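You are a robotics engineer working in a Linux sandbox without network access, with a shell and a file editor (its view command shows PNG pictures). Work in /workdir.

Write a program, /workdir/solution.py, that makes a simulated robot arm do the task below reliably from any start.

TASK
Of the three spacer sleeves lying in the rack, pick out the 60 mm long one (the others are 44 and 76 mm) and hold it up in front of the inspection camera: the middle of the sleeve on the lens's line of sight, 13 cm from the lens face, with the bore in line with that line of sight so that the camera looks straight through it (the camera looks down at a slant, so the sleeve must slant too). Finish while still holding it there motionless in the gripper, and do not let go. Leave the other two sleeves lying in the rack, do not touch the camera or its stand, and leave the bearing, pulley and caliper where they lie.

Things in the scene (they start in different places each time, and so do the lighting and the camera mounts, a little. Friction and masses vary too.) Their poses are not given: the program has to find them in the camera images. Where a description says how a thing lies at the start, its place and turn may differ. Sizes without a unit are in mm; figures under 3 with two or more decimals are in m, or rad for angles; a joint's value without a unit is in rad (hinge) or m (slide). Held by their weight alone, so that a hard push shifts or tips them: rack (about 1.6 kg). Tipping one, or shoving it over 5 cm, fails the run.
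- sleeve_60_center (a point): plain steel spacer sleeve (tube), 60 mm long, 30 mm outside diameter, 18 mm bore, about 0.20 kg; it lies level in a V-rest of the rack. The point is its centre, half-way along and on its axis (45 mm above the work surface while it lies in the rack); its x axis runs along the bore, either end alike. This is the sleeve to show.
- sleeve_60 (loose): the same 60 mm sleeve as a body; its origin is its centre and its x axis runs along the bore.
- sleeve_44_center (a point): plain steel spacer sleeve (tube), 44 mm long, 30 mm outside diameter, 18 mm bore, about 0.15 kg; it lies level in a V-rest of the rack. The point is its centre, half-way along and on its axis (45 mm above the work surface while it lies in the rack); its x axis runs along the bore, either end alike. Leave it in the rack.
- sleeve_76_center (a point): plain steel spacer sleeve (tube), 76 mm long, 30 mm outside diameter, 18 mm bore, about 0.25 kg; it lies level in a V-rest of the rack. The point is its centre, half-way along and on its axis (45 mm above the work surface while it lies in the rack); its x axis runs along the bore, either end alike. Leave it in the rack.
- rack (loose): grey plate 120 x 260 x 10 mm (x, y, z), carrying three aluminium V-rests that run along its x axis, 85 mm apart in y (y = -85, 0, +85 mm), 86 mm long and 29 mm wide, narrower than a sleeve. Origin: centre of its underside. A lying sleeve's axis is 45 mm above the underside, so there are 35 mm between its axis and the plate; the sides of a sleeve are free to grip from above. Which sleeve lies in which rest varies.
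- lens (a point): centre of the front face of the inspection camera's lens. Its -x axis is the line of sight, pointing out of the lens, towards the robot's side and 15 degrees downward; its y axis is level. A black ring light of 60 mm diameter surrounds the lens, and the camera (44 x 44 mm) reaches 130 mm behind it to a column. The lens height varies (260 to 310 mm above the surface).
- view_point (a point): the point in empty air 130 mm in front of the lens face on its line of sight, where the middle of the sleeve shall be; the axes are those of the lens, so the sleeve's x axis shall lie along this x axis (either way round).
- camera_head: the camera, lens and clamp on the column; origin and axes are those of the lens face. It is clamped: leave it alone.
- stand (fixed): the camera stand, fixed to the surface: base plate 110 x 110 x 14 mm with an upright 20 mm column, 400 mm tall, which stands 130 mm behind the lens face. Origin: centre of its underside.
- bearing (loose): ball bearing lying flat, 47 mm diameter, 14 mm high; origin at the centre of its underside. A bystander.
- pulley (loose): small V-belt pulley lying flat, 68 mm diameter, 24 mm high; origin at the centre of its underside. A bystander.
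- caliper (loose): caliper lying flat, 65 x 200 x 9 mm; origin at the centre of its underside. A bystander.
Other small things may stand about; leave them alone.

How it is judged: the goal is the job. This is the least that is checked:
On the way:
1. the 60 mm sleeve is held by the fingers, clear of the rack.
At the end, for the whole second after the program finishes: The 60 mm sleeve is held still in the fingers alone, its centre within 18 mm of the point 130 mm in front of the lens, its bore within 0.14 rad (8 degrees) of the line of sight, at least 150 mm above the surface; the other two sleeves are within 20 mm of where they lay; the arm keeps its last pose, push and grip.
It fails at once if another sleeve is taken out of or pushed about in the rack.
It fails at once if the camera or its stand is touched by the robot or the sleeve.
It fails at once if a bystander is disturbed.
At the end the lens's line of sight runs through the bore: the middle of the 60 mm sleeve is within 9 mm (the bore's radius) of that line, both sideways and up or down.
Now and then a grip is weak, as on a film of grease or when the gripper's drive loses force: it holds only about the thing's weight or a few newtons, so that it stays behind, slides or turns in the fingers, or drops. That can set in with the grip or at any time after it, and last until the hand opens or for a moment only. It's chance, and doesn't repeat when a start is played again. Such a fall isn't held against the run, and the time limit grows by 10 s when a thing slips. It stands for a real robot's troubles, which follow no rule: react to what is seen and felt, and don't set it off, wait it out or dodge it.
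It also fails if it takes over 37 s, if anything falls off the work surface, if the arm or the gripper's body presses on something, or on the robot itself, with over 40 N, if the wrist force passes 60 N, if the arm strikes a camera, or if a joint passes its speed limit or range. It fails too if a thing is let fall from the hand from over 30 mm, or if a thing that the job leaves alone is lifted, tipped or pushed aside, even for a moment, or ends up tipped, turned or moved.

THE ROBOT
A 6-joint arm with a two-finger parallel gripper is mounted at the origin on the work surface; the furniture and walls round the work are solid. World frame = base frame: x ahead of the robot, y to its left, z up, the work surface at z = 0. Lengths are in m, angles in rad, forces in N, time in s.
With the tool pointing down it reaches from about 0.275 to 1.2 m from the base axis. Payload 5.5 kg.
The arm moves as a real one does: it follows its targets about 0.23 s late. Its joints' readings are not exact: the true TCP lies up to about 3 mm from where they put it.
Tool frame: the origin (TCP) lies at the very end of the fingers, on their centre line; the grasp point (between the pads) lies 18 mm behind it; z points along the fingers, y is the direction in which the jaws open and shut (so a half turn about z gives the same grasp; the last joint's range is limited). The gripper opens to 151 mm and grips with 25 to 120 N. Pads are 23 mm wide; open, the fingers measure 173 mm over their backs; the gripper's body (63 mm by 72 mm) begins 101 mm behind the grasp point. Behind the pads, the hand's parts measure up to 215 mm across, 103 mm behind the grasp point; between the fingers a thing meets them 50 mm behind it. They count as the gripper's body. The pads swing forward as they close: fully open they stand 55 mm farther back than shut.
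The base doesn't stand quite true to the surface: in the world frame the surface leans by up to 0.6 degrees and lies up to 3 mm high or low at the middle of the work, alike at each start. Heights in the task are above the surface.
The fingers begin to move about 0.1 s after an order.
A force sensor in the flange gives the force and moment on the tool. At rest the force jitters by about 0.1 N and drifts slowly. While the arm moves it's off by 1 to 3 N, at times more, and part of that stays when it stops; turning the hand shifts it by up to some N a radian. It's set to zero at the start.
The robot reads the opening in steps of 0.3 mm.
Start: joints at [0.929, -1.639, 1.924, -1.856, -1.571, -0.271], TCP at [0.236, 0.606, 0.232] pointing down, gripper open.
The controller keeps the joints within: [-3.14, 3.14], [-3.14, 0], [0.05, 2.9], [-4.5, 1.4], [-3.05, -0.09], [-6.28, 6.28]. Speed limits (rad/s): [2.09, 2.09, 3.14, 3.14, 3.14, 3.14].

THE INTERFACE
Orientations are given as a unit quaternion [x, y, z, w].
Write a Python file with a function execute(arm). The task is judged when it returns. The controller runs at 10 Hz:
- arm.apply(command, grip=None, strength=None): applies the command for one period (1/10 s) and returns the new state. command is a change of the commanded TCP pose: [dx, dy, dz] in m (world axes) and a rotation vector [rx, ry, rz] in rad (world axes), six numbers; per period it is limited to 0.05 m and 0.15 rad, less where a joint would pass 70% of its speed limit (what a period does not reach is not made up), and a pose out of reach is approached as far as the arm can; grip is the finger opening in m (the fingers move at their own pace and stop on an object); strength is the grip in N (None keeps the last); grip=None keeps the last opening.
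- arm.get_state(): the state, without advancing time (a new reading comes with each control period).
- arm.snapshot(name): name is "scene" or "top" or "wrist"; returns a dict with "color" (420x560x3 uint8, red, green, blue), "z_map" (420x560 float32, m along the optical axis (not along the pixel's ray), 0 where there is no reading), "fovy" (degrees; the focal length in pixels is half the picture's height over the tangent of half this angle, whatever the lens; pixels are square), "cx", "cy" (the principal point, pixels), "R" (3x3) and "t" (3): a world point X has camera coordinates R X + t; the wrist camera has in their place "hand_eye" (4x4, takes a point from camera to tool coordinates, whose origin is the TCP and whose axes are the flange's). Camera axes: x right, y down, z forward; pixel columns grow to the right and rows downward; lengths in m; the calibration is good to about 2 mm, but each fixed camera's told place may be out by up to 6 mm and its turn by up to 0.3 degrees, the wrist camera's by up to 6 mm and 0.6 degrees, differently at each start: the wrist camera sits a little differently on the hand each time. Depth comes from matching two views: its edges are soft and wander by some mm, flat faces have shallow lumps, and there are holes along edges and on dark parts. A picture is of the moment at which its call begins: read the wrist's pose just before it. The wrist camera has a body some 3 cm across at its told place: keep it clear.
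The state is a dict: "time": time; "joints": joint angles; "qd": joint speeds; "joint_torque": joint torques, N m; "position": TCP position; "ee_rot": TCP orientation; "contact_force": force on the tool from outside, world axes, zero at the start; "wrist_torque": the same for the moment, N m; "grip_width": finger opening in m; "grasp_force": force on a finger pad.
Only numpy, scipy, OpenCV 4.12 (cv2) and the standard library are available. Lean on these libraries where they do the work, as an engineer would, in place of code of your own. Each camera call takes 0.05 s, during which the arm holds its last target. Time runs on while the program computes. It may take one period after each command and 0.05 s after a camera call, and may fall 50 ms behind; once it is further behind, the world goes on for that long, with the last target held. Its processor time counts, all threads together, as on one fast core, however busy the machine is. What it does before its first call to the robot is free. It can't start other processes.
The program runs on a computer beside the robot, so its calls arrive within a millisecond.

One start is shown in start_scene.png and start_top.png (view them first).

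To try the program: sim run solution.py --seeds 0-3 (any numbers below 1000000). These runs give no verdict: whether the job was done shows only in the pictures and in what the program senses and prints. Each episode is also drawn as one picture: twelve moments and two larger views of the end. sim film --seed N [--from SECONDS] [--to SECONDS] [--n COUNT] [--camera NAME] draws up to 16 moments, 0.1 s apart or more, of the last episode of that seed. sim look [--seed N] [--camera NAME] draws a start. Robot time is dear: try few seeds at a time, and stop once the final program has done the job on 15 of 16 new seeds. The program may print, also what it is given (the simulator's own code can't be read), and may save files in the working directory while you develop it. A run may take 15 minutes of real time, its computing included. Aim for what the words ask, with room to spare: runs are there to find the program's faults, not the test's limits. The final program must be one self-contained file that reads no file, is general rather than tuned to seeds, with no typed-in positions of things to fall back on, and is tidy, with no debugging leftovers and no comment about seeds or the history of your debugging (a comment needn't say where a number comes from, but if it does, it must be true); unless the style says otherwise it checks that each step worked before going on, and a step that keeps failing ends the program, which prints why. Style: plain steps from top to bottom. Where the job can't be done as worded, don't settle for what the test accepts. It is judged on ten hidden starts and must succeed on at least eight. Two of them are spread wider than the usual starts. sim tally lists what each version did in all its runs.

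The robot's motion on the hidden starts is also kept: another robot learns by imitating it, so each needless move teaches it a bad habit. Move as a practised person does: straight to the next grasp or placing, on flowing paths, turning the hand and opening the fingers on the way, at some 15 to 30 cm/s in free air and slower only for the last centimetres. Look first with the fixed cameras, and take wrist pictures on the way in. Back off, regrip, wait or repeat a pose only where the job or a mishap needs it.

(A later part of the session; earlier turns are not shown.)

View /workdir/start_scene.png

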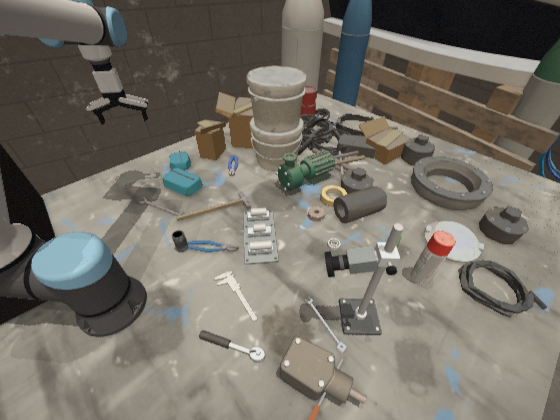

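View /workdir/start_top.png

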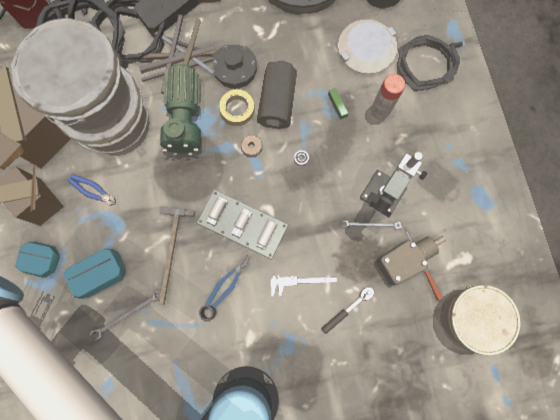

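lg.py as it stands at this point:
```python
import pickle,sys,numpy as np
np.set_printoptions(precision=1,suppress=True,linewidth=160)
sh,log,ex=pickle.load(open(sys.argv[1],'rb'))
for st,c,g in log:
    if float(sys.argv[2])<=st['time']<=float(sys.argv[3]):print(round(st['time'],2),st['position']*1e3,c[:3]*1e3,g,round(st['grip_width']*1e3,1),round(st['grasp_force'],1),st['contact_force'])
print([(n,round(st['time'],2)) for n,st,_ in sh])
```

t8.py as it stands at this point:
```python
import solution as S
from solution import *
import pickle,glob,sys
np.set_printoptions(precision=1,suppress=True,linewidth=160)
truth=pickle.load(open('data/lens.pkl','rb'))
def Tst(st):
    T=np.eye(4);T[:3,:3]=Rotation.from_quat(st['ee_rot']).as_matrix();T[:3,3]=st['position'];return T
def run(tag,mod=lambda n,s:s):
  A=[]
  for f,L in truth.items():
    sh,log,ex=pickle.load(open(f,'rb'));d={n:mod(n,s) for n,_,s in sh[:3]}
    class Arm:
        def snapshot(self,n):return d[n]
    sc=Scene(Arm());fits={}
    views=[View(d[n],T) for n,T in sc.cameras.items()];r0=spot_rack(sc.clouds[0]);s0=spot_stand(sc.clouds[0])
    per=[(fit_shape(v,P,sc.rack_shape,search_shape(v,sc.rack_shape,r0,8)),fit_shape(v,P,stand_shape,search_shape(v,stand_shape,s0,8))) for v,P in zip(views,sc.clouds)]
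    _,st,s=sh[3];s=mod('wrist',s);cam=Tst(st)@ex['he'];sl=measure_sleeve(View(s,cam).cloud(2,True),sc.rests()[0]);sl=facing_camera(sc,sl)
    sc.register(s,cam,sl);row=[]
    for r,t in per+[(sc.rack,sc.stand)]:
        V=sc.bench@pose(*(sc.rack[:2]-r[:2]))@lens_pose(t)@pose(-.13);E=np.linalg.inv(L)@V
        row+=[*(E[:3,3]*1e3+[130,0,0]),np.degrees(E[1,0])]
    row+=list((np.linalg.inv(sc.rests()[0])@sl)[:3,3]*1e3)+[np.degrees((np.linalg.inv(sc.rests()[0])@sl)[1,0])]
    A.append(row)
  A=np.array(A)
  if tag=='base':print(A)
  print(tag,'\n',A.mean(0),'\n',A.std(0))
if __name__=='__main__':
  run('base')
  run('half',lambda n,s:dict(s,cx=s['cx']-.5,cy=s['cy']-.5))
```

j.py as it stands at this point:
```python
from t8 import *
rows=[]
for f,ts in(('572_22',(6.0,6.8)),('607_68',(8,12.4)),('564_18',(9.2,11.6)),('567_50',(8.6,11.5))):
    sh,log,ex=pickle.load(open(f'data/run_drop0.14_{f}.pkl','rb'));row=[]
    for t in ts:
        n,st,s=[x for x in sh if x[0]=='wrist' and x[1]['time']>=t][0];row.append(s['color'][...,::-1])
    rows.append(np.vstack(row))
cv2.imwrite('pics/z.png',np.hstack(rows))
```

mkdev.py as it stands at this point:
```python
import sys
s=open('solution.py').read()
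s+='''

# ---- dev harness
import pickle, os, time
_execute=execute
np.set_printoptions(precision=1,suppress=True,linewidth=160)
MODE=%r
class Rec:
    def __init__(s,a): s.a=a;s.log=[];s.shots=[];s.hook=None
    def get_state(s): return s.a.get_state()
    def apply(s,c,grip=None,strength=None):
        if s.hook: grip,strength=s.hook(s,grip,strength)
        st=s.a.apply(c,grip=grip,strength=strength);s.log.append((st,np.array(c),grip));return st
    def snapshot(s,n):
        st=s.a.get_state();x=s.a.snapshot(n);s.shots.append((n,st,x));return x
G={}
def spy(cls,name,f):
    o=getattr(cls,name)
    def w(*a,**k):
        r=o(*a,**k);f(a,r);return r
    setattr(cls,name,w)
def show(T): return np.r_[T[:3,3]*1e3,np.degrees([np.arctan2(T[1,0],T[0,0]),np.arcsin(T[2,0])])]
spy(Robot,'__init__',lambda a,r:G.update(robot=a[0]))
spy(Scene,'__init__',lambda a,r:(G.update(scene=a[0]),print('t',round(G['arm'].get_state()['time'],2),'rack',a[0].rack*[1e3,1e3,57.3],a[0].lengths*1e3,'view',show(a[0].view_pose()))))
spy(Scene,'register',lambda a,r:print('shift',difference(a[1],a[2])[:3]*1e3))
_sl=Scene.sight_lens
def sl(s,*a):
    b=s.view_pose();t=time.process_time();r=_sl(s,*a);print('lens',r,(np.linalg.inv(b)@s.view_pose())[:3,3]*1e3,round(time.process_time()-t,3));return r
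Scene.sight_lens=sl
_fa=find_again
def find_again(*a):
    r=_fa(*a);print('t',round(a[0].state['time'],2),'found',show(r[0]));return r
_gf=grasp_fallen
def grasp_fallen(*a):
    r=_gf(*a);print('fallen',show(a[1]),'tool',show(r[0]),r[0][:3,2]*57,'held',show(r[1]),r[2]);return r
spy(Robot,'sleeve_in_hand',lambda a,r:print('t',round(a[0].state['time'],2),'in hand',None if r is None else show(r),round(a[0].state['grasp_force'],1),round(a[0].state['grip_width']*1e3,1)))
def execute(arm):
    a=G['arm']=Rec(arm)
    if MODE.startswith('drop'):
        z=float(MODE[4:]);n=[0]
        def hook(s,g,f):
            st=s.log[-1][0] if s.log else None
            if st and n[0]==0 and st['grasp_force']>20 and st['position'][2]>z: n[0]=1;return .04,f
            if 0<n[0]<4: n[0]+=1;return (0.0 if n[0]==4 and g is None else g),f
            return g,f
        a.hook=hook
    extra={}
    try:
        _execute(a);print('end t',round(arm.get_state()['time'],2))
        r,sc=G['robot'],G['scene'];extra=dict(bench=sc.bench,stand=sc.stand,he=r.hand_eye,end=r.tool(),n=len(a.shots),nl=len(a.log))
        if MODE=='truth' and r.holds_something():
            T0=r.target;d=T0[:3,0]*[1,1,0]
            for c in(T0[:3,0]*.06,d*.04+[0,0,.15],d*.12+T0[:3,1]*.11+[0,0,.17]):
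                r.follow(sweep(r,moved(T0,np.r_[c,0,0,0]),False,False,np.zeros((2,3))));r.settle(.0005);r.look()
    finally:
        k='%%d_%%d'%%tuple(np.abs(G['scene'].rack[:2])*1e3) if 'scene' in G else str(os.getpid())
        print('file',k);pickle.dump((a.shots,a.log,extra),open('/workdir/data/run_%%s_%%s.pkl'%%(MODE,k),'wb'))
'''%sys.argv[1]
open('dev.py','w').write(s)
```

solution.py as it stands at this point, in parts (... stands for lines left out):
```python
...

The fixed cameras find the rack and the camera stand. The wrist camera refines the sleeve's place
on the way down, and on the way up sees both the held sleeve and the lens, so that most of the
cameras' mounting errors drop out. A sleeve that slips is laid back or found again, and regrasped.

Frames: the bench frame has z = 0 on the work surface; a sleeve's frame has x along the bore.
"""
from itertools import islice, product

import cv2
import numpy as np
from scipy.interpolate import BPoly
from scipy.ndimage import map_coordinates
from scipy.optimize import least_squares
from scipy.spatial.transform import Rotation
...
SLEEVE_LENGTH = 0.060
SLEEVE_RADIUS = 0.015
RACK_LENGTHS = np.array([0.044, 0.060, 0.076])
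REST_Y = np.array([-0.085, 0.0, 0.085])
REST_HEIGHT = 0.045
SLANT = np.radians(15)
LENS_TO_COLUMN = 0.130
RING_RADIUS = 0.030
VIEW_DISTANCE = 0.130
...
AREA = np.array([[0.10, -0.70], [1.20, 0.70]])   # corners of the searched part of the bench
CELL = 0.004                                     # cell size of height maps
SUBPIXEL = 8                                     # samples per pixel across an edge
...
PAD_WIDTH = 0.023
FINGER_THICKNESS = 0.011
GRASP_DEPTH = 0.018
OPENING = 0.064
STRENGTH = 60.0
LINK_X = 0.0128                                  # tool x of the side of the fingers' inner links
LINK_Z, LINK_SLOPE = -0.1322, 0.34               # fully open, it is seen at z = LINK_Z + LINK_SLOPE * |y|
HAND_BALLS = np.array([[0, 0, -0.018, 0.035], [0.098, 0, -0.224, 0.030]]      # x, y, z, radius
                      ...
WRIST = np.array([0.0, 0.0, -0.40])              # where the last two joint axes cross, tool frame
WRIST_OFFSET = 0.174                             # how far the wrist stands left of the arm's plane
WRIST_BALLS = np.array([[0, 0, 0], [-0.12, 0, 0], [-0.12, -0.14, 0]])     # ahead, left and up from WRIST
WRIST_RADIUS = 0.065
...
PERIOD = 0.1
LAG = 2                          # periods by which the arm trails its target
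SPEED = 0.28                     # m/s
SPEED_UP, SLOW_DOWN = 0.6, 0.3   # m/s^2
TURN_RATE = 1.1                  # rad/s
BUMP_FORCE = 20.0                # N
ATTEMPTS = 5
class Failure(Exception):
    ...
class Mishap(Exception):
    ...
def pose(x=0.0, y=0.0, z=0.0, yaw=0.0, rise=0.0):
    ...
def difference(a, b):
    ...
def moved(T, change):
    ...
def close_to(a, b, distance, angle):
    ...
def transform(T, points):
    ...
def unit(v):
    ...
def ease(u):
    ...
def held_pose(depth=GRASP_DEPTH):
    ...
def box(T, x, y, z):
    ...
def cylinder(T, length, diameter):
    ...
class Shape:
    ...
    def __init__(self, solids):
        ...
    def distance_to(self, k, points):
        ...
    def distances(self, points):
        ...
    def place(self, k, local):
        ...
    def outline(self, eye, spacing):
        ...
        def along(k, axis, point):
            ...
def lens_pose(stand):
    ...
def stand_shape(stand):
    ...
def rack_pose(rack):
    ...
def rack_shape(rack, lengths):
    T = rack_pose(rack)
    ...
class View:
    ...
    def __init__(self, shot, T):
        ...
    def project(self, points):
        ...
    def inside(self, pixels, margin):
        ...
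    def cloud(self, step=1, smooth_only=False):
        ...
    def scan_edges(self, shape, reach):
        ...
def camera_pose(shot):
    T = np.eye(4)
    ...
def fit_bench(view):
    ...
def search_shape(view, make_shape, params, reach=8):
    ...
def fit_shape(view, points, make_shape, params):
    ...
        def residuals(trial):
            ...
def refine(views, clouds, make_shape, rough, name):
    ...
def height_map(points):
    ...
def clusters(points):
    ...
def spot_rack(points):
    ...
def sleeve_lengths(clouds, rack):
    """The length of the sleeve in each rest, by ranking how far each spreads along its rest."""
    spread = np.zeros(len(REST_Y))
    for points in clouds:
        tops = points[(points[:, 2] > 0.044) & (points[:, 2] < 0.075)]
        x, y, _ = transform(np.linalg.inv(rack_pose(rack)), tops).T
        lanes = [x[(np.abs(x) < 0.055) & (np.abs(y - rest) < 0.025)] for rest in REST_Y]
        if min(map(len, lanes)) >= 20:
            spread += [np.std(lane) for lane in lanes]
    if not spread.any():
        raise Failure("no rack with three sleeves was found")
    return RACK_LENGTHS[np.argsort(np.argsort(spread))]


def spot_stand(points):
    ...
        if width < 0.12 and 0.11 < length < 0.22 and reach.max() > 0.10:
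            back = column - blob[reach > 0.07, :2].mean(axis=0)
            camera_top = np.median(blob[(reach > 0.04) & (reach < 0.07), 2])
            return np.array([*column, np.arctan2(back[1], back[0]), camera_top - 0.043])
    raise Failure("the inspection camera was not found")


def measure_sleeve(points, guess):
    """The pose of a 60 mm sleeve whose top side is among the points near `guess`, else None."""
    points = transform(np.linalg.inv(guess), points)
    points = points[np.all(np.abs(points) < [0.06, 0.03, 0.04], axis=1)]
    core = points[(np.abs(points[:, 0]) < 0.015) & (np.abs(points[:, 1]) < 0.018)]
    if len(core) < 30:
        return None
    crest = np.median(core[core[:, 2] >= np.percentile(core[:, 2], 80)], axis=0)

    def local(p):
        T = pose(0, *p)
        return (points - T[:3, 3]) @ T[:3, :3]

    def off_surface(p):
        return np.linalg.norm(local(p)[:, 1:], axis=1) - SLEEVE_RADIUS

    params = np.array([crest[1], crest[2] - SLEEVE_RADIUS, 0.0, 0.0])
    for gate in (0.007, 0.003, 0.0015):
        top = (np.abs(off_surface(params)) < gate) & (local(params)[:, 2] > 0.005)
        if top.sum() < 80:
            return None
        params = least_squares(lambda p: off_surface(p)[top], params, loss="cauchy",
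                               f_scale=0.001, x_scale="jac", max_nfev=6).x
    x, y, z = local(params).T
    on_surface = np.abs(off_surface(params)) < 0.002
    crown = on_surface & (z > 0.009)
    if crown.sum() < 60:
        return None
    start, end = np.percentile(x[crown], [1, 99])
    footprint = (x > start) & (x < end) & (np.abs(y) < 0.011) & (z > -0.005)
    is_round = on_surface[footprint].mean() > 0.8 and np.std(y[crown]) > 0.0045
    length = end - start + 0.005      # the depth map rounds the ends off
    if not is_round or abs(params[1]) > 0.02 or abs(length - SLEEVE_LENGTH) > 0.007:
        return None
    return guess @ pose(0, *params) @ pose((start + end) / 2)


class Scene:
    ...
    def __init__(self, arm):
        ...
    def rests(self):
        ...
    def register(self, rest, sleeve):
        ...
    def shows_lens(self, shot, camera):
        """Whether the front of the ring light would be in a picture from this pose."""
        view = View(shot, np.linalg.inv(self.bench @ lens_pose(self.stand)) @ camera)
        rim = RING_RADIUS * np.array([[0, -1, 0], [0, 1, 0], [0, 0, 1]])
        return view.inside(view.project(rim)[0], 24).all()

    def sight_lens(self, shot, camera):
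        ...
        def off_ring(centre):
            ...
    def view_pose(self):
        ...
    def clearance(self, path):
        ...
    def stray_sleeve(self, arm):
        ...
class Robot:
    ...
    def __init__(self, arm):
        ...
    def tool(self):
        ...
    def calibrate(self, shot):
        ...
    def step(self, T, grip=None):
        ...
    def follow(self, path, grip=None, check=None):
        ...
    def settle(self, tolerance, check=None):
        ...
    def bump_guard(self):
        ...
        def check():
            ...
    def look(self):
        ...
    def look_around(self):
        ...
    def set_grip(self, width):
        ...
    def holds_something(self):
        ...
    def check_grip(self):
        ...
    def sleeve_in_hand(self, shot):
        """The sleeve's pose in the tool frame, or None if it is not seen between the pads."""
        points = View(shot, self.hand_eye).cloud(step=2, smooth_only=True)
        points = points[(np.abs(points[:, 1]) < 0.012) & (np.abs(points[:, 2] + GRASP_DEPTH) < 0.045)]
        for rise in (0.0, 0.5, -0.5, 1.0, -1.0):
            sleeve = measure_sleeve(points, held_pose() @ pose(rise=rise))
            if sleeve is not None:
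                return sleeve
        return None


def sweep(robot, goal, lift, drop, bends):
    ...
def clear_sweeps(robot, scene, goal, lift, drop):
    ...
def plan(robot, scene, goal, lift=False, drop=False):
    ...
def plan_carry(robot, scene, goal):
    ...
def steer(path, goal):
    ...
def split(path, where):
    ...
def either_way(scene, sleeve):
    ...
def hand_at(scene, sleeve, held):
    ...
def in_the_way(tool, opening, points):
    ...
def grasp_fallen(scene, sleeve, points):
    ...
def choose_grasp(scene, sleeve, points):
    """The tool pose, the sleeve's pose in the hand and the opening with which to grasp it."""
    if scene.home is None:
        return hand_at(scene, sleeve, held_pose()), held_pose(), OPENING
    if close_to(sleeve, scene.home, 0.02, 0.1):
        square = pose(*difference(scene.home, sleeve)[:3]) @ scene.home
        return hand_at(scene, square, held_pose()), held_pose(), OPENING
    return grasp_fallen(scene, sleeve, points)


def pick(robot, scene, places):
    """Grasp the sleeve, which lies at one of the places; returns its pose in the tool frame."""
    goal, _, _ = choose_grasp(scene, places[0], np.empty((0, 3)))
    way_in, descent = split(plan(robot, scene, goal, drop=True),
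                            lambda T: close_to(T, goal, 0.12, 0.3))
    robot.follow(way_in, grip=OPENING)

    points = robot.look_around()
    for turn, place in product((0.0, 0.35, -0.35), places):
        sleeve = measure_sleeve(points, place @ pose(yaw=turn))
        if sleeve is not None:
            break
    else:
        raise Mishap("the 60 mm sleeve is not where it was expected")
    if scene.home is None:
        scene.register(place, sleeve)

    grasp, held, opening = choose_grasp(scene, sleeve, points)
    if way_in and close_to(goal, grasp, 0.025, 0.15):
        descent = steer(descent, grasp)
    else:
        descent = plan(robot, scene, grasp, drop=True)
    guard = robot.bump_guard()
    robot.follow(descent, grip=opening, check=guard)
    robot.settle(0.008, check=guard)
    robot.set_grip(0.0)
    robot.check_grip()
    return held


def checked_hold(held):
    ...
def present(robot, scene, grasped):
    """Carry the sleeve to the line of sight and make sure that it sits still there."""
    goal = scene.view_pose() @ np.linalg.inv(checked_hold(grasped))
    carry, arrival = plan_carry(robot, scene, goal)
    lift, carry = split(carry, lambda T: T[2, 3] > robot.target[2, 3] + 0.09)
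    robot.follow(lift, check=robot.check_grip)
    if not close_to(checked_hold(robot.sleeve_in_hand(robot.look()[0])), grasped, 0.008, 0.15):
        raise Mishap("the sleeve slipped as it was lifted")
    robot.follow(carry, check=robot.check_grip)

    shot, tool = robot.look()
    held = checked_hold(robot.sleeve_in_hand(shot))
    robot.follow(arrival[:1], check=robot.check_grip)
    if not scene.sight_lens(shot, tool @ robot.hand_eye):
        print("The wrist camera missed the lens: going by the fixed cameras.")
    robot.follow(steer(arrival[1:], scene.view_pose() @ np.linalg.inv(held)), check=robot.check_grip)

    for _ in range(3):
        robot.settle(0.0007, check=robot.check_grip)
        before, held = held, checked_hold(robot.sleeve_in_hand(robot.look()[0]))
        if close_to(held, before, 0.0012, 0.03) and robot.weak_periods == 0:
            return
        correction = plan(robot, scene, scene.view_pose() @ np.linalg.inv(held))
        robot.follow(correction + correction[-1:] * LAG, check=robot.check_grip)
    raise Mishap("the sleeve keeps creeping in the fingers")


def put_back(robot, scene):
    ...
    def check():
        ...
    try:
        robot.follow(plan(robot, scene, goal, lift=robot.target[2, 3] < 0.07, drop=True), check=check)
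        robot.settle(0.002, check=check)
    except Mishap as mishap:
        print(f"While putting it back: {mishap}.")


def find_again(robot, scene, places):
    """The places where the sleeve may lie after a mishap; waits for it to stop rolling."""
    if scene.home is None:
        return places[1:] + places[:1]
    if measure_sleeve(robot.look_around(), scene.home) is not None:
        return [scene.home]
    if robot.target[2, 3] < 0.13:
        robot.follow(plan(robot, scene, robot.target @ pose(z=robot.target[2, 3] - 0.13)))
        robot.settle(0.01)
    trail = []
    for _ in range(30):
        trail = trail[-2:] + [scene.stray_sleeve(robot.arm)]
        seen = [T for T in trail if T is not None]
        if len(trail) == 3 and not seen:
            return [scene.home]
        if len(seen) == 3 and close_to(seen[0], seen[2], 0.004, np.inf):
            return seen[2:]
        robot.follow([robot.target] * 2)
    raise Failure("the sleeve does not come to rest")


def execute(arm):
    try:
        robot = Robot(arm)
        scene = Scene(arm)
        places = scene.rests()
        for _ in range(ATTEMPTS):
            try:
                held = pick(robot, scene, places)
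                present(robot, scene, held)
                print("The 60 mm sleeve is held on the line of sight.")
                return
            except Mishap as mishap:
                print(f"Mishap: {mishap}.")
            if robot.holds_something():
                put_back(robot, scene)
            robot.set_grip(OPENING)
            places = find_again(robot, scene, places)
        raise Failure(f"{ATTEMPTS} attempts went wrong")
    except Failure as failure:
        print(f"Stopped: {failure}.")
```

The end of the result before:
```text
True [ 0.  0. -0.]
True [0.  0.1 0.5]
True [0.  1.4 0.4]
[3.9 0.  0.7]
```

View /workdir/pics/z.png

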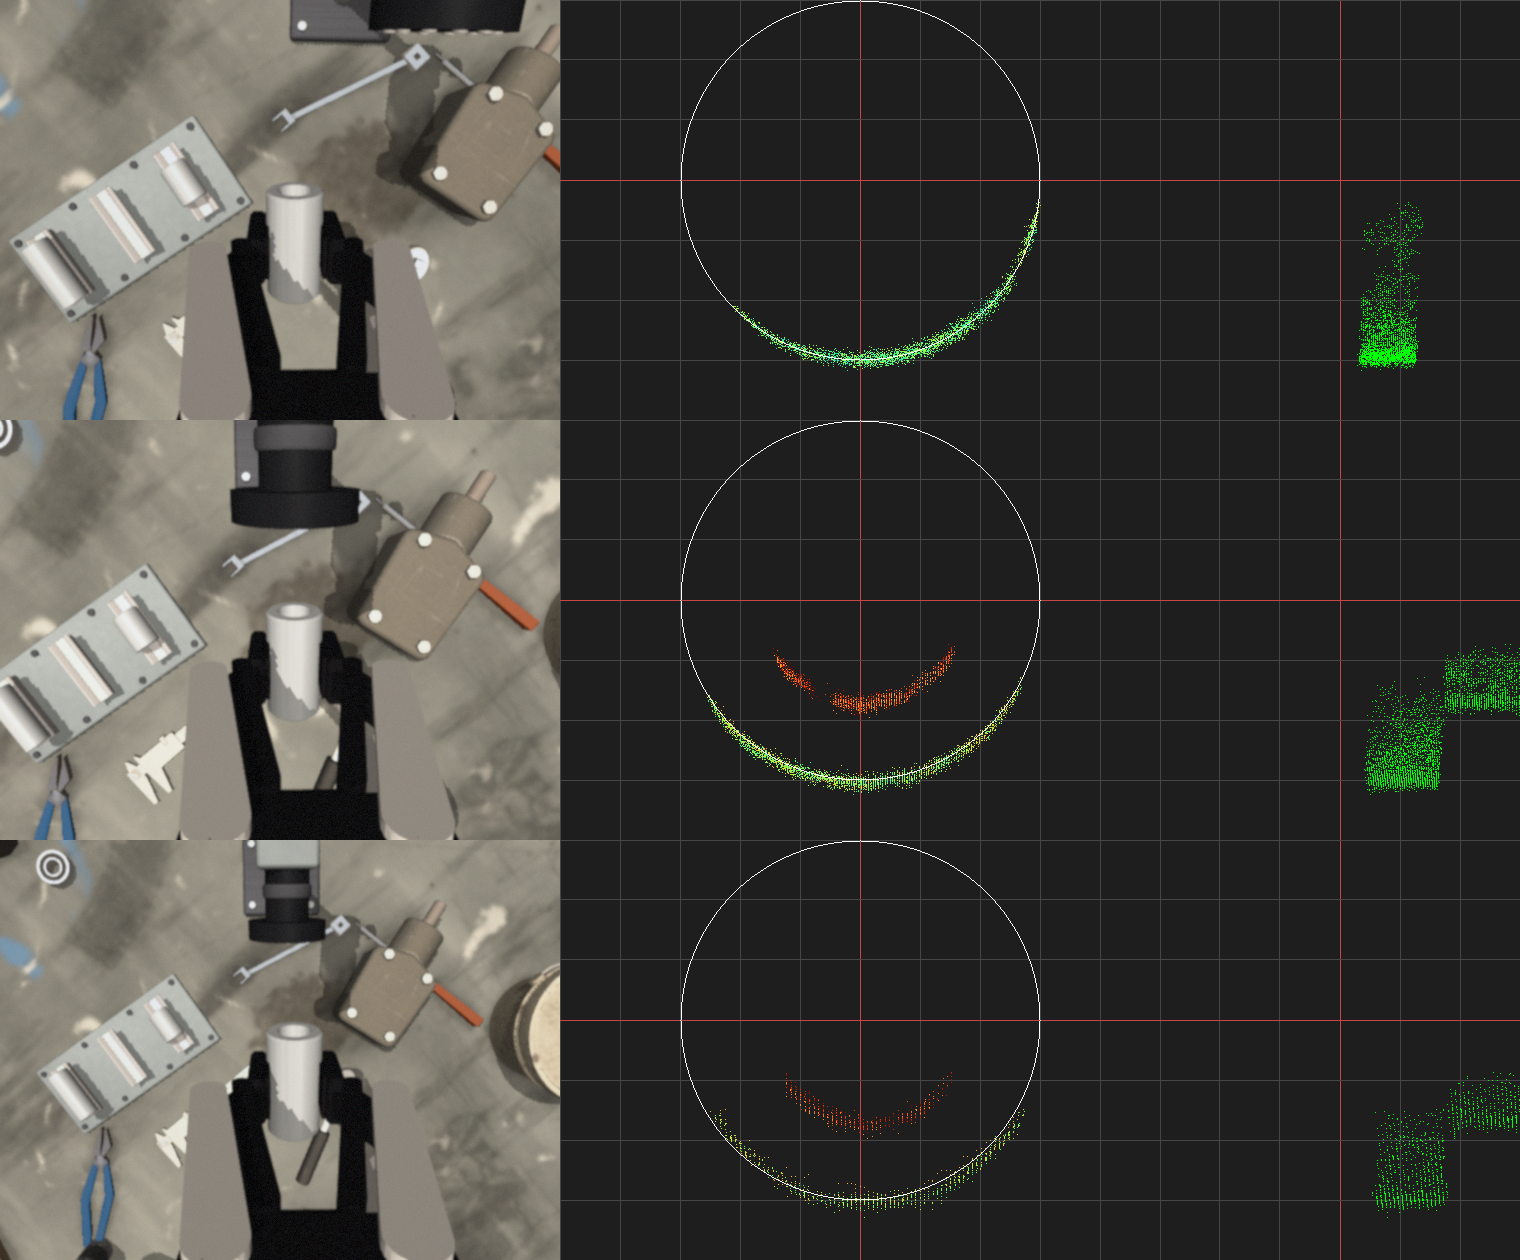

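```bash
cd /workdir; python3 lg.py data/run_truth_501_93.pkl 7.5 11 | awk '{print $1, $(NF-6), $(NF-5), $(NF-4),$(NF-3)}' | head -40; python3 - <<'E'
from t8 import *
sh,log,ex=pickle.load(open('data/run_truth_501_93.pkl','rb'));r=Robot.__new__(Robot);r.hand_eye=ex['he']
for _,st,s in sh[4:]:print(round(st['time'],2),r.sleeve_in_hand(s)[:3,3]*1e3,st['grasp_force'])
E
```

```bash
cd /workdir; sim run solution.py --seeds 200-215 | grep -v 'printed'
```

```text
7.53 0.] None 26.8 61.5
7.63 0.] None 26.8 61.5
7.73 0.] None 26.8 61.5
7.88 0.1] None 26.8 61.5
7.98 None 29.1 15.7 [-5.9
8.08 None 25.9 66.8 [-7.
8.18 None 25.9 66.8 [-5.9
8.28 ] None 25.9 66.8
8.38 1.1] None 25.9 66.8
8.48 0.2] None 25.9 66.8
8.58 ] None 25.9 66.8
8.68 0.] None 25.9 66.8
8.78 0.] None 25.9 66.8
8.88 0.] None 25.9 66.8
8.98 0.] None 25.9 66.8
9.08 0.] None 25.9 66.8
9.23 2.4] None 25.9 66.8
9.33 8.6] None 25.9 66.8
9.43 14.2] None 25.9 66.8
9.53 19.8] None 25.9 66.8
9.63 21.1] None 25.9 66.8
9.73 18.3] None 25.9 66.8
9.83 15.6] None 25.9 66.8
9.93 12.8] None 25.9 66.8
10.03 ] None 25.9 66.8
10.13 7.1] None 25.9 66.8
10.23 4.2] None 25.9 66.8
10.33 ] None 25.9 66.8
10.43 0.] None 25.9 66.8
10.53 0.] None 25.9 66.8
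10.63 0.] None 25.9 66.8
10.73 0.] None 25.9 66.8
10.83 0.] None 25.9 66.8
10.98 ] None 25.9 66.8
[('wrist', 7.73), ('wrist', 9.08), ('wrist',
5.53 [  0.4  -0.2 -18.4] 61.45409323275089
6.78 [  0.3  -0.2 -18.4] 61.50516550987959
7.73 [  0.4  -0.1 -18.3] 61.50469645857811
9.08 [ -1.3  -0.2 -13.6] 66.76479533314705
10.83 [ -1.4  -0.2 -13.6] 66.77139267325401
12.58 [ -1.4  -0.2 -13.6] 66.77333258092403
```

```text
seed 200: ran (8.61 s, 0.36 s of it while the program computed)
  peaks (forces smoothed over 0.04 s; joint_speed as a share of its limit): {'wrist_N': 8.63, 'joint_speed': 0.29}
    The 60 mm sleeve is held on the line of sight.
seed 201: ran (8.5 s, 0.25 s of it while the program computed)
  peaks (forces smoothed over 0.04 s; joint_speed as a share of its limit): {'wrist_N': 8.5, 'joint_speed': 0.32}
    The 60 mm sleeve is held on the line of sight.
seed 202: ran (17.82 s, 0.38 s of it while the program computed)
  peaks (forces smoothed over 0.04 s; joint_speed as a share of its limit): {'wrist_N': 14.52, 'joint_speed': 0.5}
    Mishap: the sleeve sits badly in the fingers.
    Mishap: the 60 mm sleeve is not where it was expected.
    Mishap: the 60 mm sleeve is not where it was expected.
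    Mishap: the 60 mm sleeve is not where it was expected.
    Mishap: the 60 mm sleeve is not where it was expected.
    Stopped: 5 attempts went wrong.
seed 203: ran (9.05 s, 0.3 s of it while the program computed)
  peaks (forces smoothed over 0.04 s; joint_speed as a share of its limit): {'wrist_N': 18.05, 'joint_speed': 0.32}
    The 60 mm sleeve is held on the line of sight.
seed 204: ran (11.12 s, 0.32 s of it while the program computed)
  peaks (forces smoothed over 0.04 s; joint_speed as a share of its limit): {'wrist_N': 18.38, 'joint_speed': 0.31}
    Mishap: the grip has lost its force.
    The 60 mm sleeve is held on the line of sight.
seed 205: ran (8.87 s, 0.42 s of it while the program computed)
  peaks (forces smoothed over 0.04 s; joint_speed as a share of its limit): {'wrist_N': 8.73, 'joint_speed': 0.28}
    The 60 mm sleeve is held on the line of sight.
seed 206: ran (8.42 s, 0.37 s of it while the program computed)
  peaks (forces smoothed over 0.04 s; joint_speed as a share of its limit): {'wrist_N': 15.76, 'joint_speed': 0.3}
    The 60 mm sleeve is held on the line of sight.
seed 207: ran (8.77 s, 0.23 s of it while the program computed)
  peaks (forces smoothed over 0.04 s; joint_speed as a share of its limit): {'wrist_N': 16.48, 'joint_speed': 0.26}
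    The 60 mm sleeve is held on the line of sight.
seed 208: ran (10.75 s, 0.15 s of it while the program computed)
  peaks (forces smoothed over 0.04 s; joint_speed as a share of its limit): {'wrist_N': 26.59, 'joint_speed': 0.3}
    Mishap: the grip has lost its force.
    While putting it back: the hand bumped into something.
    The 60 mm sleeve is held on the line of sight.
seed 209: ran (8.42 s, 0.17 s of it while the program computed)
  peaks (forces smoothed over 0.04 s; joint_speed as a share of its limit): {'wrist_N': 19.86, 'joint_speed': 0.32}
    The 60 mm sleeve is held on the line of sight.
seed 210: ran (9.21 s, 0.56 s of it while the program computed)
  peaks (forces smoothed over 0.04 s; joint_speed as a share of its limit): {'wrist_N': 17.42, 'joint_speed': 0.32}
    The 60 mm sleeve is held on the line of sight.
seed 211: ran (7.92 s, 0.17 s of it while the program computed)
  peaks (forces smoothed over 0.04 s; joint_speed as a share of its limit): {'wrist_N': 9.49, 'joint_speed': 0.28}
    The 60 mm sleeve is held on the line of sight.
seed 212: ran (8.27 s, 0.33 s of it while the program computed)
  peaks (forces smoothed over 0.04 s; joint_speed as a share of its limit): {'wrist_N': 16.19, 'joint_speed': 0.31}
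    The 60 mm sleeve is held on the line of sight.
seed 213: ran (8.32 s, 0.28 s of it while the program computed)
  peaks (forces smoothed over 0.04 s; joint_speed as a share of its limit): {'wrist_N': 21.46, 'joint_speed': 0.32}
    The 60 mm sleeve is held on the line of sight.
seed 214: ran (8.47 s, 0.32 s of it while the program computed)
  peaks (forces smoothed over 0.04 s; joint_speed as a share of its limit): {'wrist_N': 7.21, 'joint_speed': 0.32}
    The 60 mm sleeve is held on the line of sight.
seed 215: ran (8.82 s, 0.37 s of it while the program computed)
  peaks (forces smoothed over 0.04 s; joint_speed as a share of its limit): {'wrist_N': 7.4, 'joint_speed': 0.29}
    The 60 mm sleeve is held on the line of sight.
seed 200 drawn, picture: /workdir/pics/film_73_200.png
seed 201 drawn, picture: /workdir/pics/film_73_201.png
seed 202 drawn, picture: /workdir/pics/film_73_202.png
seed 203 drawn, picture: /workdir/pics/film_73_203.png
seed 204 drawn, picture: /workdir/pics/film_73_204.png
seed 205 drawn, picture: /workdir/pics/film_73_205.png
seed 206 drawn, picture: /workdir/pics/film_73_206.png
seed 207 drawn, picture: /workdir/pics/film_73_207.png
seed 208 drawn, picture: /workdir/pics/film_73_208.png
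seed 209 drawn, picture: /workdir/pics/film_73_209.png
seed 210 drawn, picture: /workdir/pics/film_73_210.png
seed 211 drawn, picture: /workdir/pics/film_73_211.png
seed 212 drawn, picture: /workdir/pics/film_73_212.png
seed 213 drawn, picture: /workdir/pics/film_73_213.png
seed 214 drawn, picture: /workdir/pics/film_73_214.png
seed 215 drawn, picture: /workdir/pics/film_73_215.png
16 run
```

```bash
cd /workdir; sim film --seed 202 --from 4.4 --to 10.4 --n 16 --camera wrist
```

View /workdir/pics/film_73_202.png

```text
picture: /workdir/pics/part_0_202.png
```

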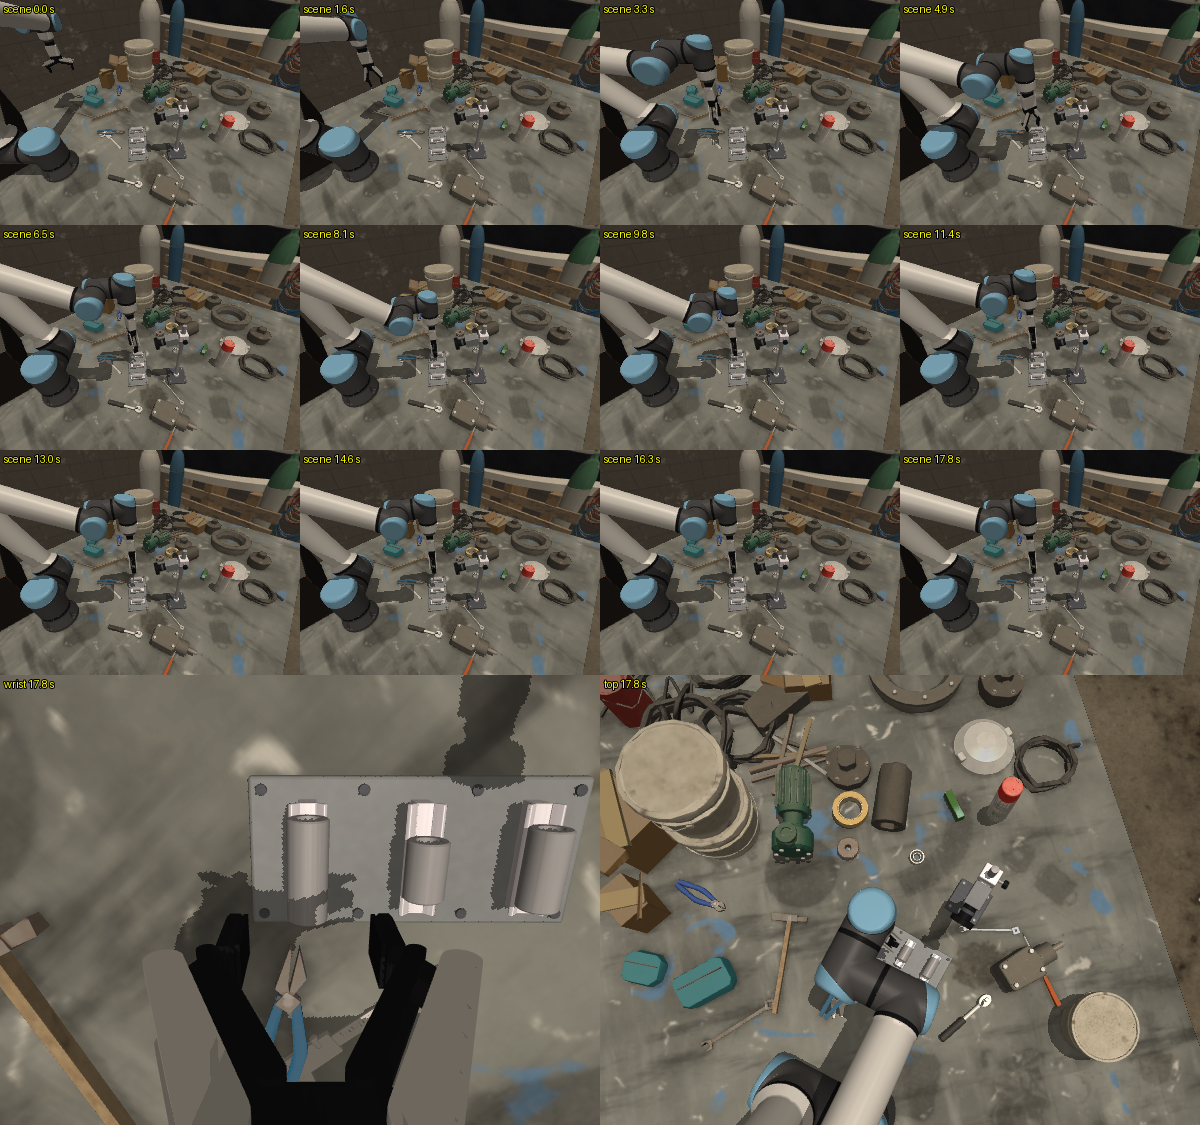

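View /workdir/pics/part_0_202.png

```bash
cd /workdir; mv data/run_* old/; python3 mkdev.py plain; sim run dev.py --seeds 202; cat > j.py <<'E'
from t8 import *
f=glob.glob('data/run_plain*')[0];sh,log,ex=pickle.load(open(f,'rb'))
src=open('solution.py').read().replace("    if not is_round or","    print('   ',np.array([on_surface[footprint].mean()*100,np.std(y[crown])*1e3,params[1]*1e3,length*1e3,start*1e3,end*1e3,crown.sum()]))\n    if not is_round or").replace("    if not spread.any","    print(spread*1e3*12**.5/2)\n    if not spread.any");M={};exec(src,M)
d={n:s for n,_,s in sh[:3]}
class Arm:
    cur=sh[0]
    def snapshot(self,n):return self.cur[2] if n=='wrist' else d[n]
    def get_state(self):return self.cur[1]
a=Arm();r=M['Robot'](a);sc=M['Scene'](a);a.cur=sh[3];P=r.look_around()
for T in sc.rests():print(T[:3,3]*1e3,M['measure_sleeve'](P,T) is not None)
z=sh[3][2]['z_map'];cv2.imwrite('pics/z.png',np.hstack([sh[3][2]['color'][...,::-1],cv2.applyColorMap(np.uint8(np.clip((z-.25)/.25,0,1)*255),cv2.COLORMAP_TURBO)]))
E
python3 j.py
```

View /workdir/pics/z.png

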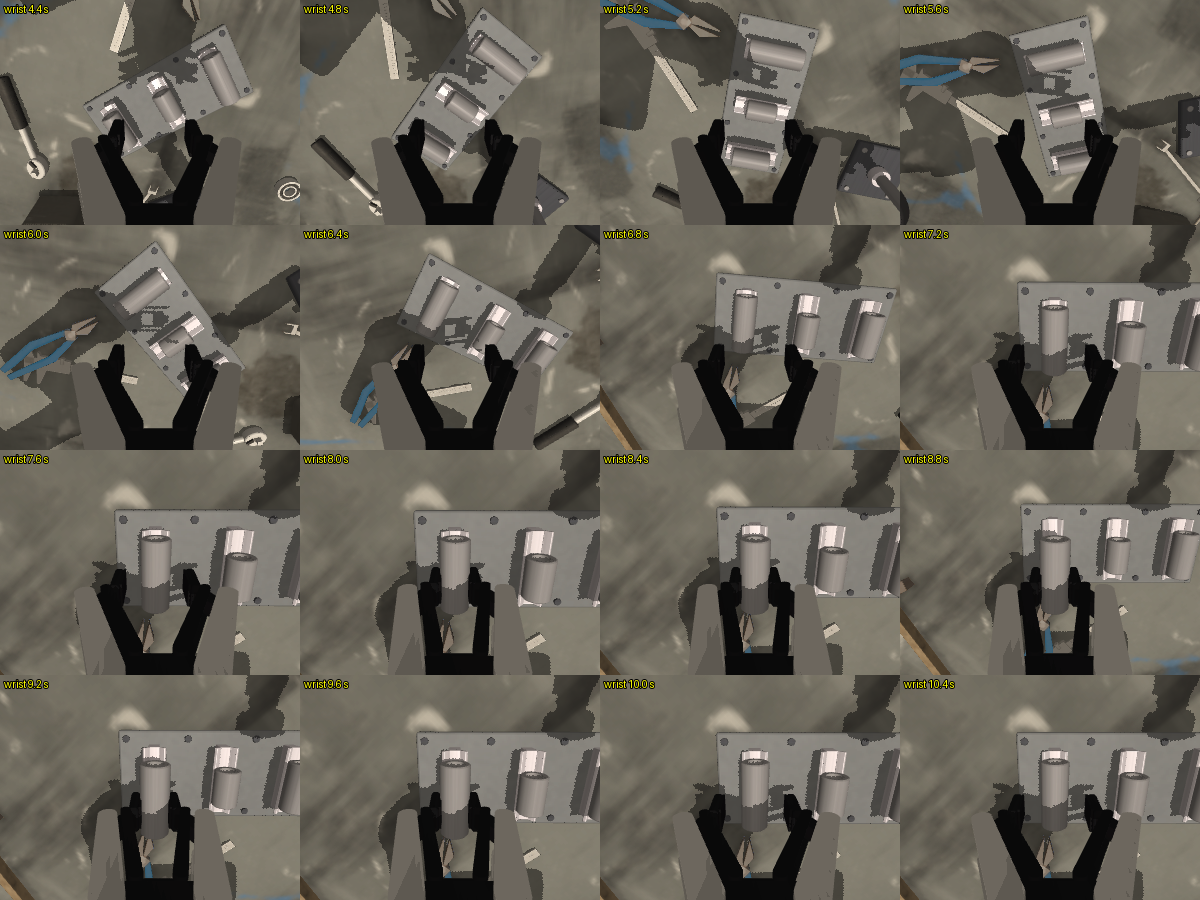

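```text
seed 202: stopped at 16.32 s: the program stopped with an error, or used up its computing time (16.32 s, 0.17 s of it while the program computed)
  peaks (forces smoothed over 0.04 s; joint_speed as a share of its limit): {'wrist_N': 16.04, 'joint_speed': 0.5}
  printed:
    Traceback (most recent call last):
      File "/workdir/dev.py", line 937, in execute
        print('file',k);pickle.dump((a.shots,a.log,extra),open('/workdir/data/run_%s_%s.pkl'%(MODE,k),'wb'))
                        ~~~~~~~~~~~^^^^^^^^^^^^^^^^^^^^^^^^^^^^^^^^^^^^^^^^^^^^^^^^^^^^^^^^^^^^^^^^^^^^^^^^^
    OSError: [Errno 27] File too large
    t 0.33 rack [ 446.6 -123.7  -29.8] [60. 44. 76.] view [ 390.7 -184.7  257.4  -31.6   14.9]
    shift [-10.6   6.8   3.4]
    t 8.28 in hand None 60.7 26.5
    Mishap: the sleeve sits badly in the fingers.
    t 8.32 in hand None 60.7 26.5
    t 11.62 found [478.3 -43.1  45.4 -29.8  -0.1]
    Mishap: the 60 mm sleeve is not where it was expected.
    t 12.82 found [478.3 -43.1  45.4 -29.8  -0.1]
    Mishap: the 60 mm sleeve is not where it was expected.
    t 14.03 found [478.3 -43.1  45.4 -29.8  -0.1]
    Mishap: the 60 mm sleeve is not where it was expected.
    t 15.12 found [478.3 -43.1  45.4 -29.8  -0.1]
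    Mishap: the 60 mm sleeve is not where it was expected.
    t 16.23 found [478.3 -43.1  45.4 -29.8  -0.1]
    Stopped: 5 attempts went wrong.
    end t 16.32
    file 446_123
seed 202 drawn, picture: /workdir/pics/film_74_202.png
1 run
Traceback (most recent call last):
  File "/workdir/j.py", line 2, in <module>
    f=glob.glob('data/run_plain*')[0];sh,log,ex=pickle.load(open(f,'rb'))
                                                ~~~~~~~~~~~^^^^^^^^^^^^^^
_pickle.UnpicklingError: pickle data was truncated
```

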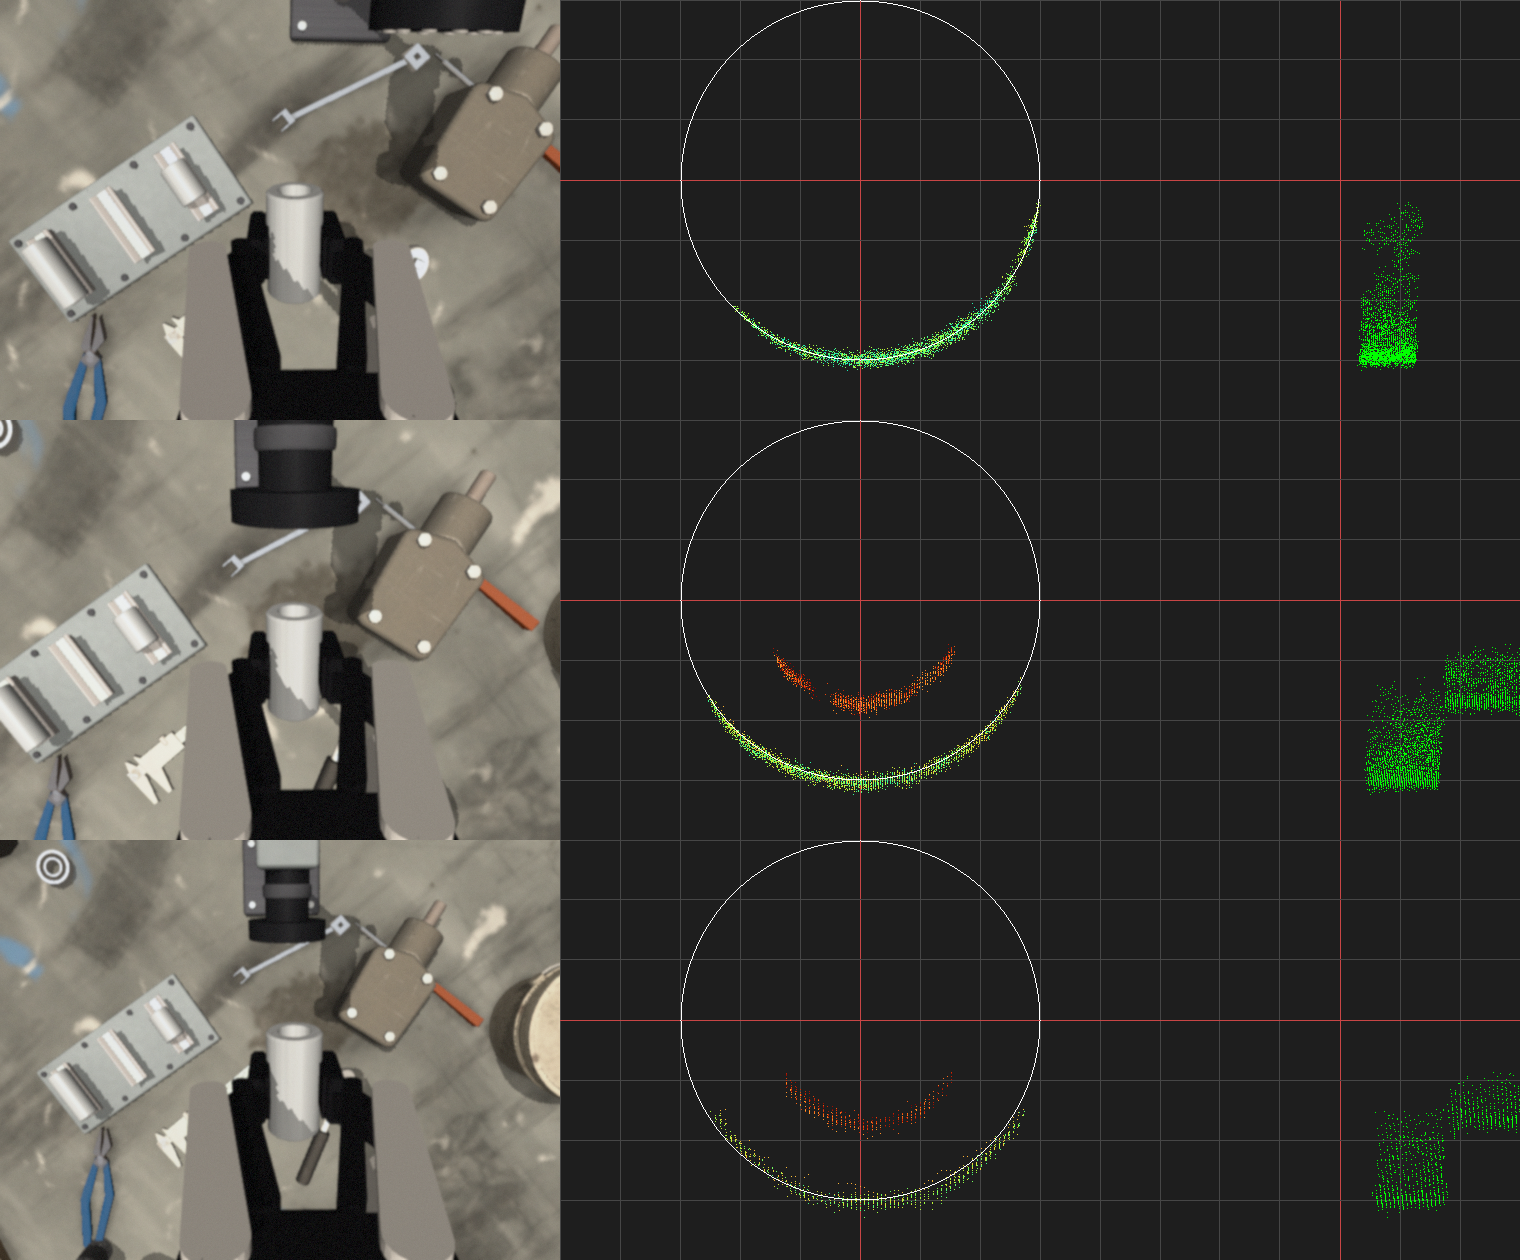

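```bash
cd /workdir; python3 - <<'E'
s=open('solution.py').read()
def R(a,b,n=1):
    global s
    assert s.count(a)==n,(a,s.count(a))
    s=s.replace(a,b)
def B(a,b,new):
    global s
    i=s.index(a);j=s.index(b,i);s=s[:i]+new+s[j:]
B("def pick(","    if scene.home is None:\n        scene.register",'''def spot_sleeve(points, place):
    """The pose of the 60 mm sleeve, if the points show it at about this place."""
    fits = (measure_sleeve(points, place @ pose(yaw=turn)) for turn in (0.0, 0.35, -0.35))
    return next((sleeve for sleeve in fits if sleeve is not None), None)


def pick(robot, scene, place):
    """Grasp the sleeve, which lies at about this place; returns its pose in the tool frame."""
    goal, _, _ = choose_grasp(scene, place, np.empty((0, 3)))
    descent = plan(robot, scene, goal, drop=True)
    for distance in (0.12, 0.07):      # a finger may hide the sleeve from the first look
        way_in, descent = split(descent, lambda T: close_to(T, goal, distance, 0.3))
        robot.follow(way_in, grip=OPENING)
        points = robot.look_around()
        sleeve = spot_sleeve(points, place)
        if sleeve is not None:
            break
    else:
        raise Mishap("the 60 mm sleeve is not where it was expected")
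''')
R('''    goal = scene.view_pose() @ np.linalg.inv(checked_hold(grasped))
    carry, arrival = plan_carry(robot, scene, goal)
''','''    end_for_end = robot.target[:3, 0] @ scene.view_pose()[:3, 0] < 0

    def goal(held):
        return scene.view_pose() @ pose(yaw=np.pi * end_for_end) @ np.linalg.inv(held)

    carry, arrival = plan_carry(robot, scene, goal(checked_hold(grasped)))
''')
R("steer(arrival[1:], scene.view_pose() @ np.linalg.inv(held))","steer(arrival[1:], goal(held))")
R("plan(robot, scene, scene.view_pose() @ np.linalg.inv(held))","plan(robot, scene, goal(held))")
R("        return view.inside(view.project(rim)[0], 24).all()","        pixels, _ = view.project(rim)\n        return view.inside(pixels, 24).all() and pixels[:, 1].max() < view.centre[1]")
R("would be in a picture from this pose.","would be in a picture from this pose, above the fingers.")
R("The wrist camera missed the lens: going","The wrist camera did not see the lens: going")
B("def find_again","    if robot.target[2, 3] < 0.13",'''def find_again(robot, scene):
    """Where the sleeve lies after a mishap; waits for it to stop rolling."""
    if measure_sleeve(robot.look_around(), scene.home) is not None:
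        return scene.home
''')
R("            return [scene.home]","            return scene.home")
R("return seen[2:]","return seen[2]")
R('''        places = scene.rests()
        for _ in range(ATTEMPTS):''','''        rests = cycle(scene.rests())
        for _ in range(ATTEMPTS):
            place = next(rests) if scene.home is None else find_again(robot, scene)''')
R("pick(robot, scene, places)","pick(robot, scene, place)")
R("            places = find_again(robot, scene, places)\n","")
R("import islice,","import cycle, islice,")
open('solution.py','w').write(s)
m=open('mkdev.py').read()
m=m.replace("show(r[0]));return r\n_gf","show(r));return r\n_gf").replace("(a.shots,a.log,extra)","(a.shots if len(a.shots)<25 else [x for i,x in enumerate(a.shots) if i<3 or x[0]=='wrist'],a.log,extra)")
m=m.replace("T0=r.target;d=","T0=r.target\n            if T0[0,0]<0:\n                r.follow(sweep(r,pose(z=.05,x=-.03)@T0@pose(yaw=np.pi-.01),False,False,np.zeros((2,3))));T0=T0@pose(yaw=np.pi)\n            d=")
open('mkdev.py','w').write(m)
E
sed -n '/^def execute/,$p' solution.py; rm data/run_*; python3 mkdev.py truth; sim run dev.py --seeds 202,208;  python3 truth.py
```

```text
def execute(arm):
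    try:
        robot = Robot(arm)
        scene = Scene(arm)
        rests = cycle(scene.rests())
        for _ in range(ATTEMPTS):
            place = next(rests) if scene.home is None else find_again(robot, scene)
            try:
                held = pick(robot, scene, place)
                present(robot, scene, held)
                print("The 60 mm sleeve is held on the line of sight.")
                return
            except Mishap as mishap:
                print(f"Mishap: {mishap}.")
            if robot.holds_something():
                put_back(robot, scene)
            robot.set_grip(OPENING)
        raise Failure(f"{ATTEMPTS} attempts went wrong")
    except Failure as failure:
        print(f"Stopped: {failure}.")
seed 202: ran (19.17 s, 0.37 s of it while the program computed)
  peaks (forces smoothed over 0.04 s; joint_speed as a share of its limit): {'wrist_N': 19.67, 'joint_speed': 0.5}
  printed:
    t 0.52 rack [ 446.6 -123.7  -29.7] [60. 44. 76.] view [ 390.5 -184.8  257.7  -31.6   14.9]
    shift [-4.2  3.2  2.8]
    Mishap: the grip has lost its force.
    t 5.32 in hand [  0.5   0.  -16.6  -0.1   0. ] 6.5 29.7
    t 6.47 found [ 400.3 -194.3   45.   -29.7   -0.1]
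    t 7.77 in hand [  0.1   0.1 -17.1  -0.1   0. ] 60.7 26.5
    t 8.42 in hand [ -0.    0.2 -17.1   0.3  -0.2] 60.7 26.5
    lens False [-0.  0.  0.] 0.027
    The wrist camera did not see the lens: going by the fixed cameras.
    t 9.37 in hand [  0.3   0.1 -17.    0.4  -0.1] 60.7 26.5
    The 60 mm sleeve is held on the line of sight.
    end t 9.42
    file 446_123
seed 208: ran (13.48 s, 0.38 s of it while the program computed)
  peaks (forces smoothed over 0.04 s; joint_speed as a share of its limit): {'wrist_N': 15.13, 'joint_speed': 0.3}
  printed:
    t 0.53 rack [526.  -55.    6.4] [76. 60. 44.] view [ 429.8 -191.3  270.7  -33.8   14.7]
    shift [-6.2 -0.   3.3]
    t 5.28 in hand [  2.    0.1 -17.6  -0.3   0.2] 60.7 26.8
    t 6.33 in hand [  1.8   0.1 -17.6   0.4   0.1] 60.7 26.8
    lens True [-0.   1.8  0. ] 0.031
    t 7.18 in hand [  2.1   0.1 -17.6   0.3   0.2] 60.7 26.8
    The 60 mm sleeve is held on the line of sight.
    end t 7.23
    file 526_54
seed 202 drawn, picture: /workdir/pics/film_76_202.png
seed 208 drawn, picture: /workdir/pics/film_76_208.png
2 run
data/run_truth_446_123.pkl along,side,up mm; angle; dyaw [-2.4 -0.  -0.5  0.2  0.2] rot [ 0.2  0.4 -0.3  0.1  0.3]
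data/run_truth_526_54.pkl along,side,up mm; angle; dyaw [-0.4 -0.1  0.2  0.5  0.5] rot [ 0.2  0.3 -0.8  0.2  0.4]
[-1.4 -0.1 -0.2  0.3  0.3] [1.  0.  0.3 0.1 0.2] [2.4 0.1 0.5 0.5 0.5]
```

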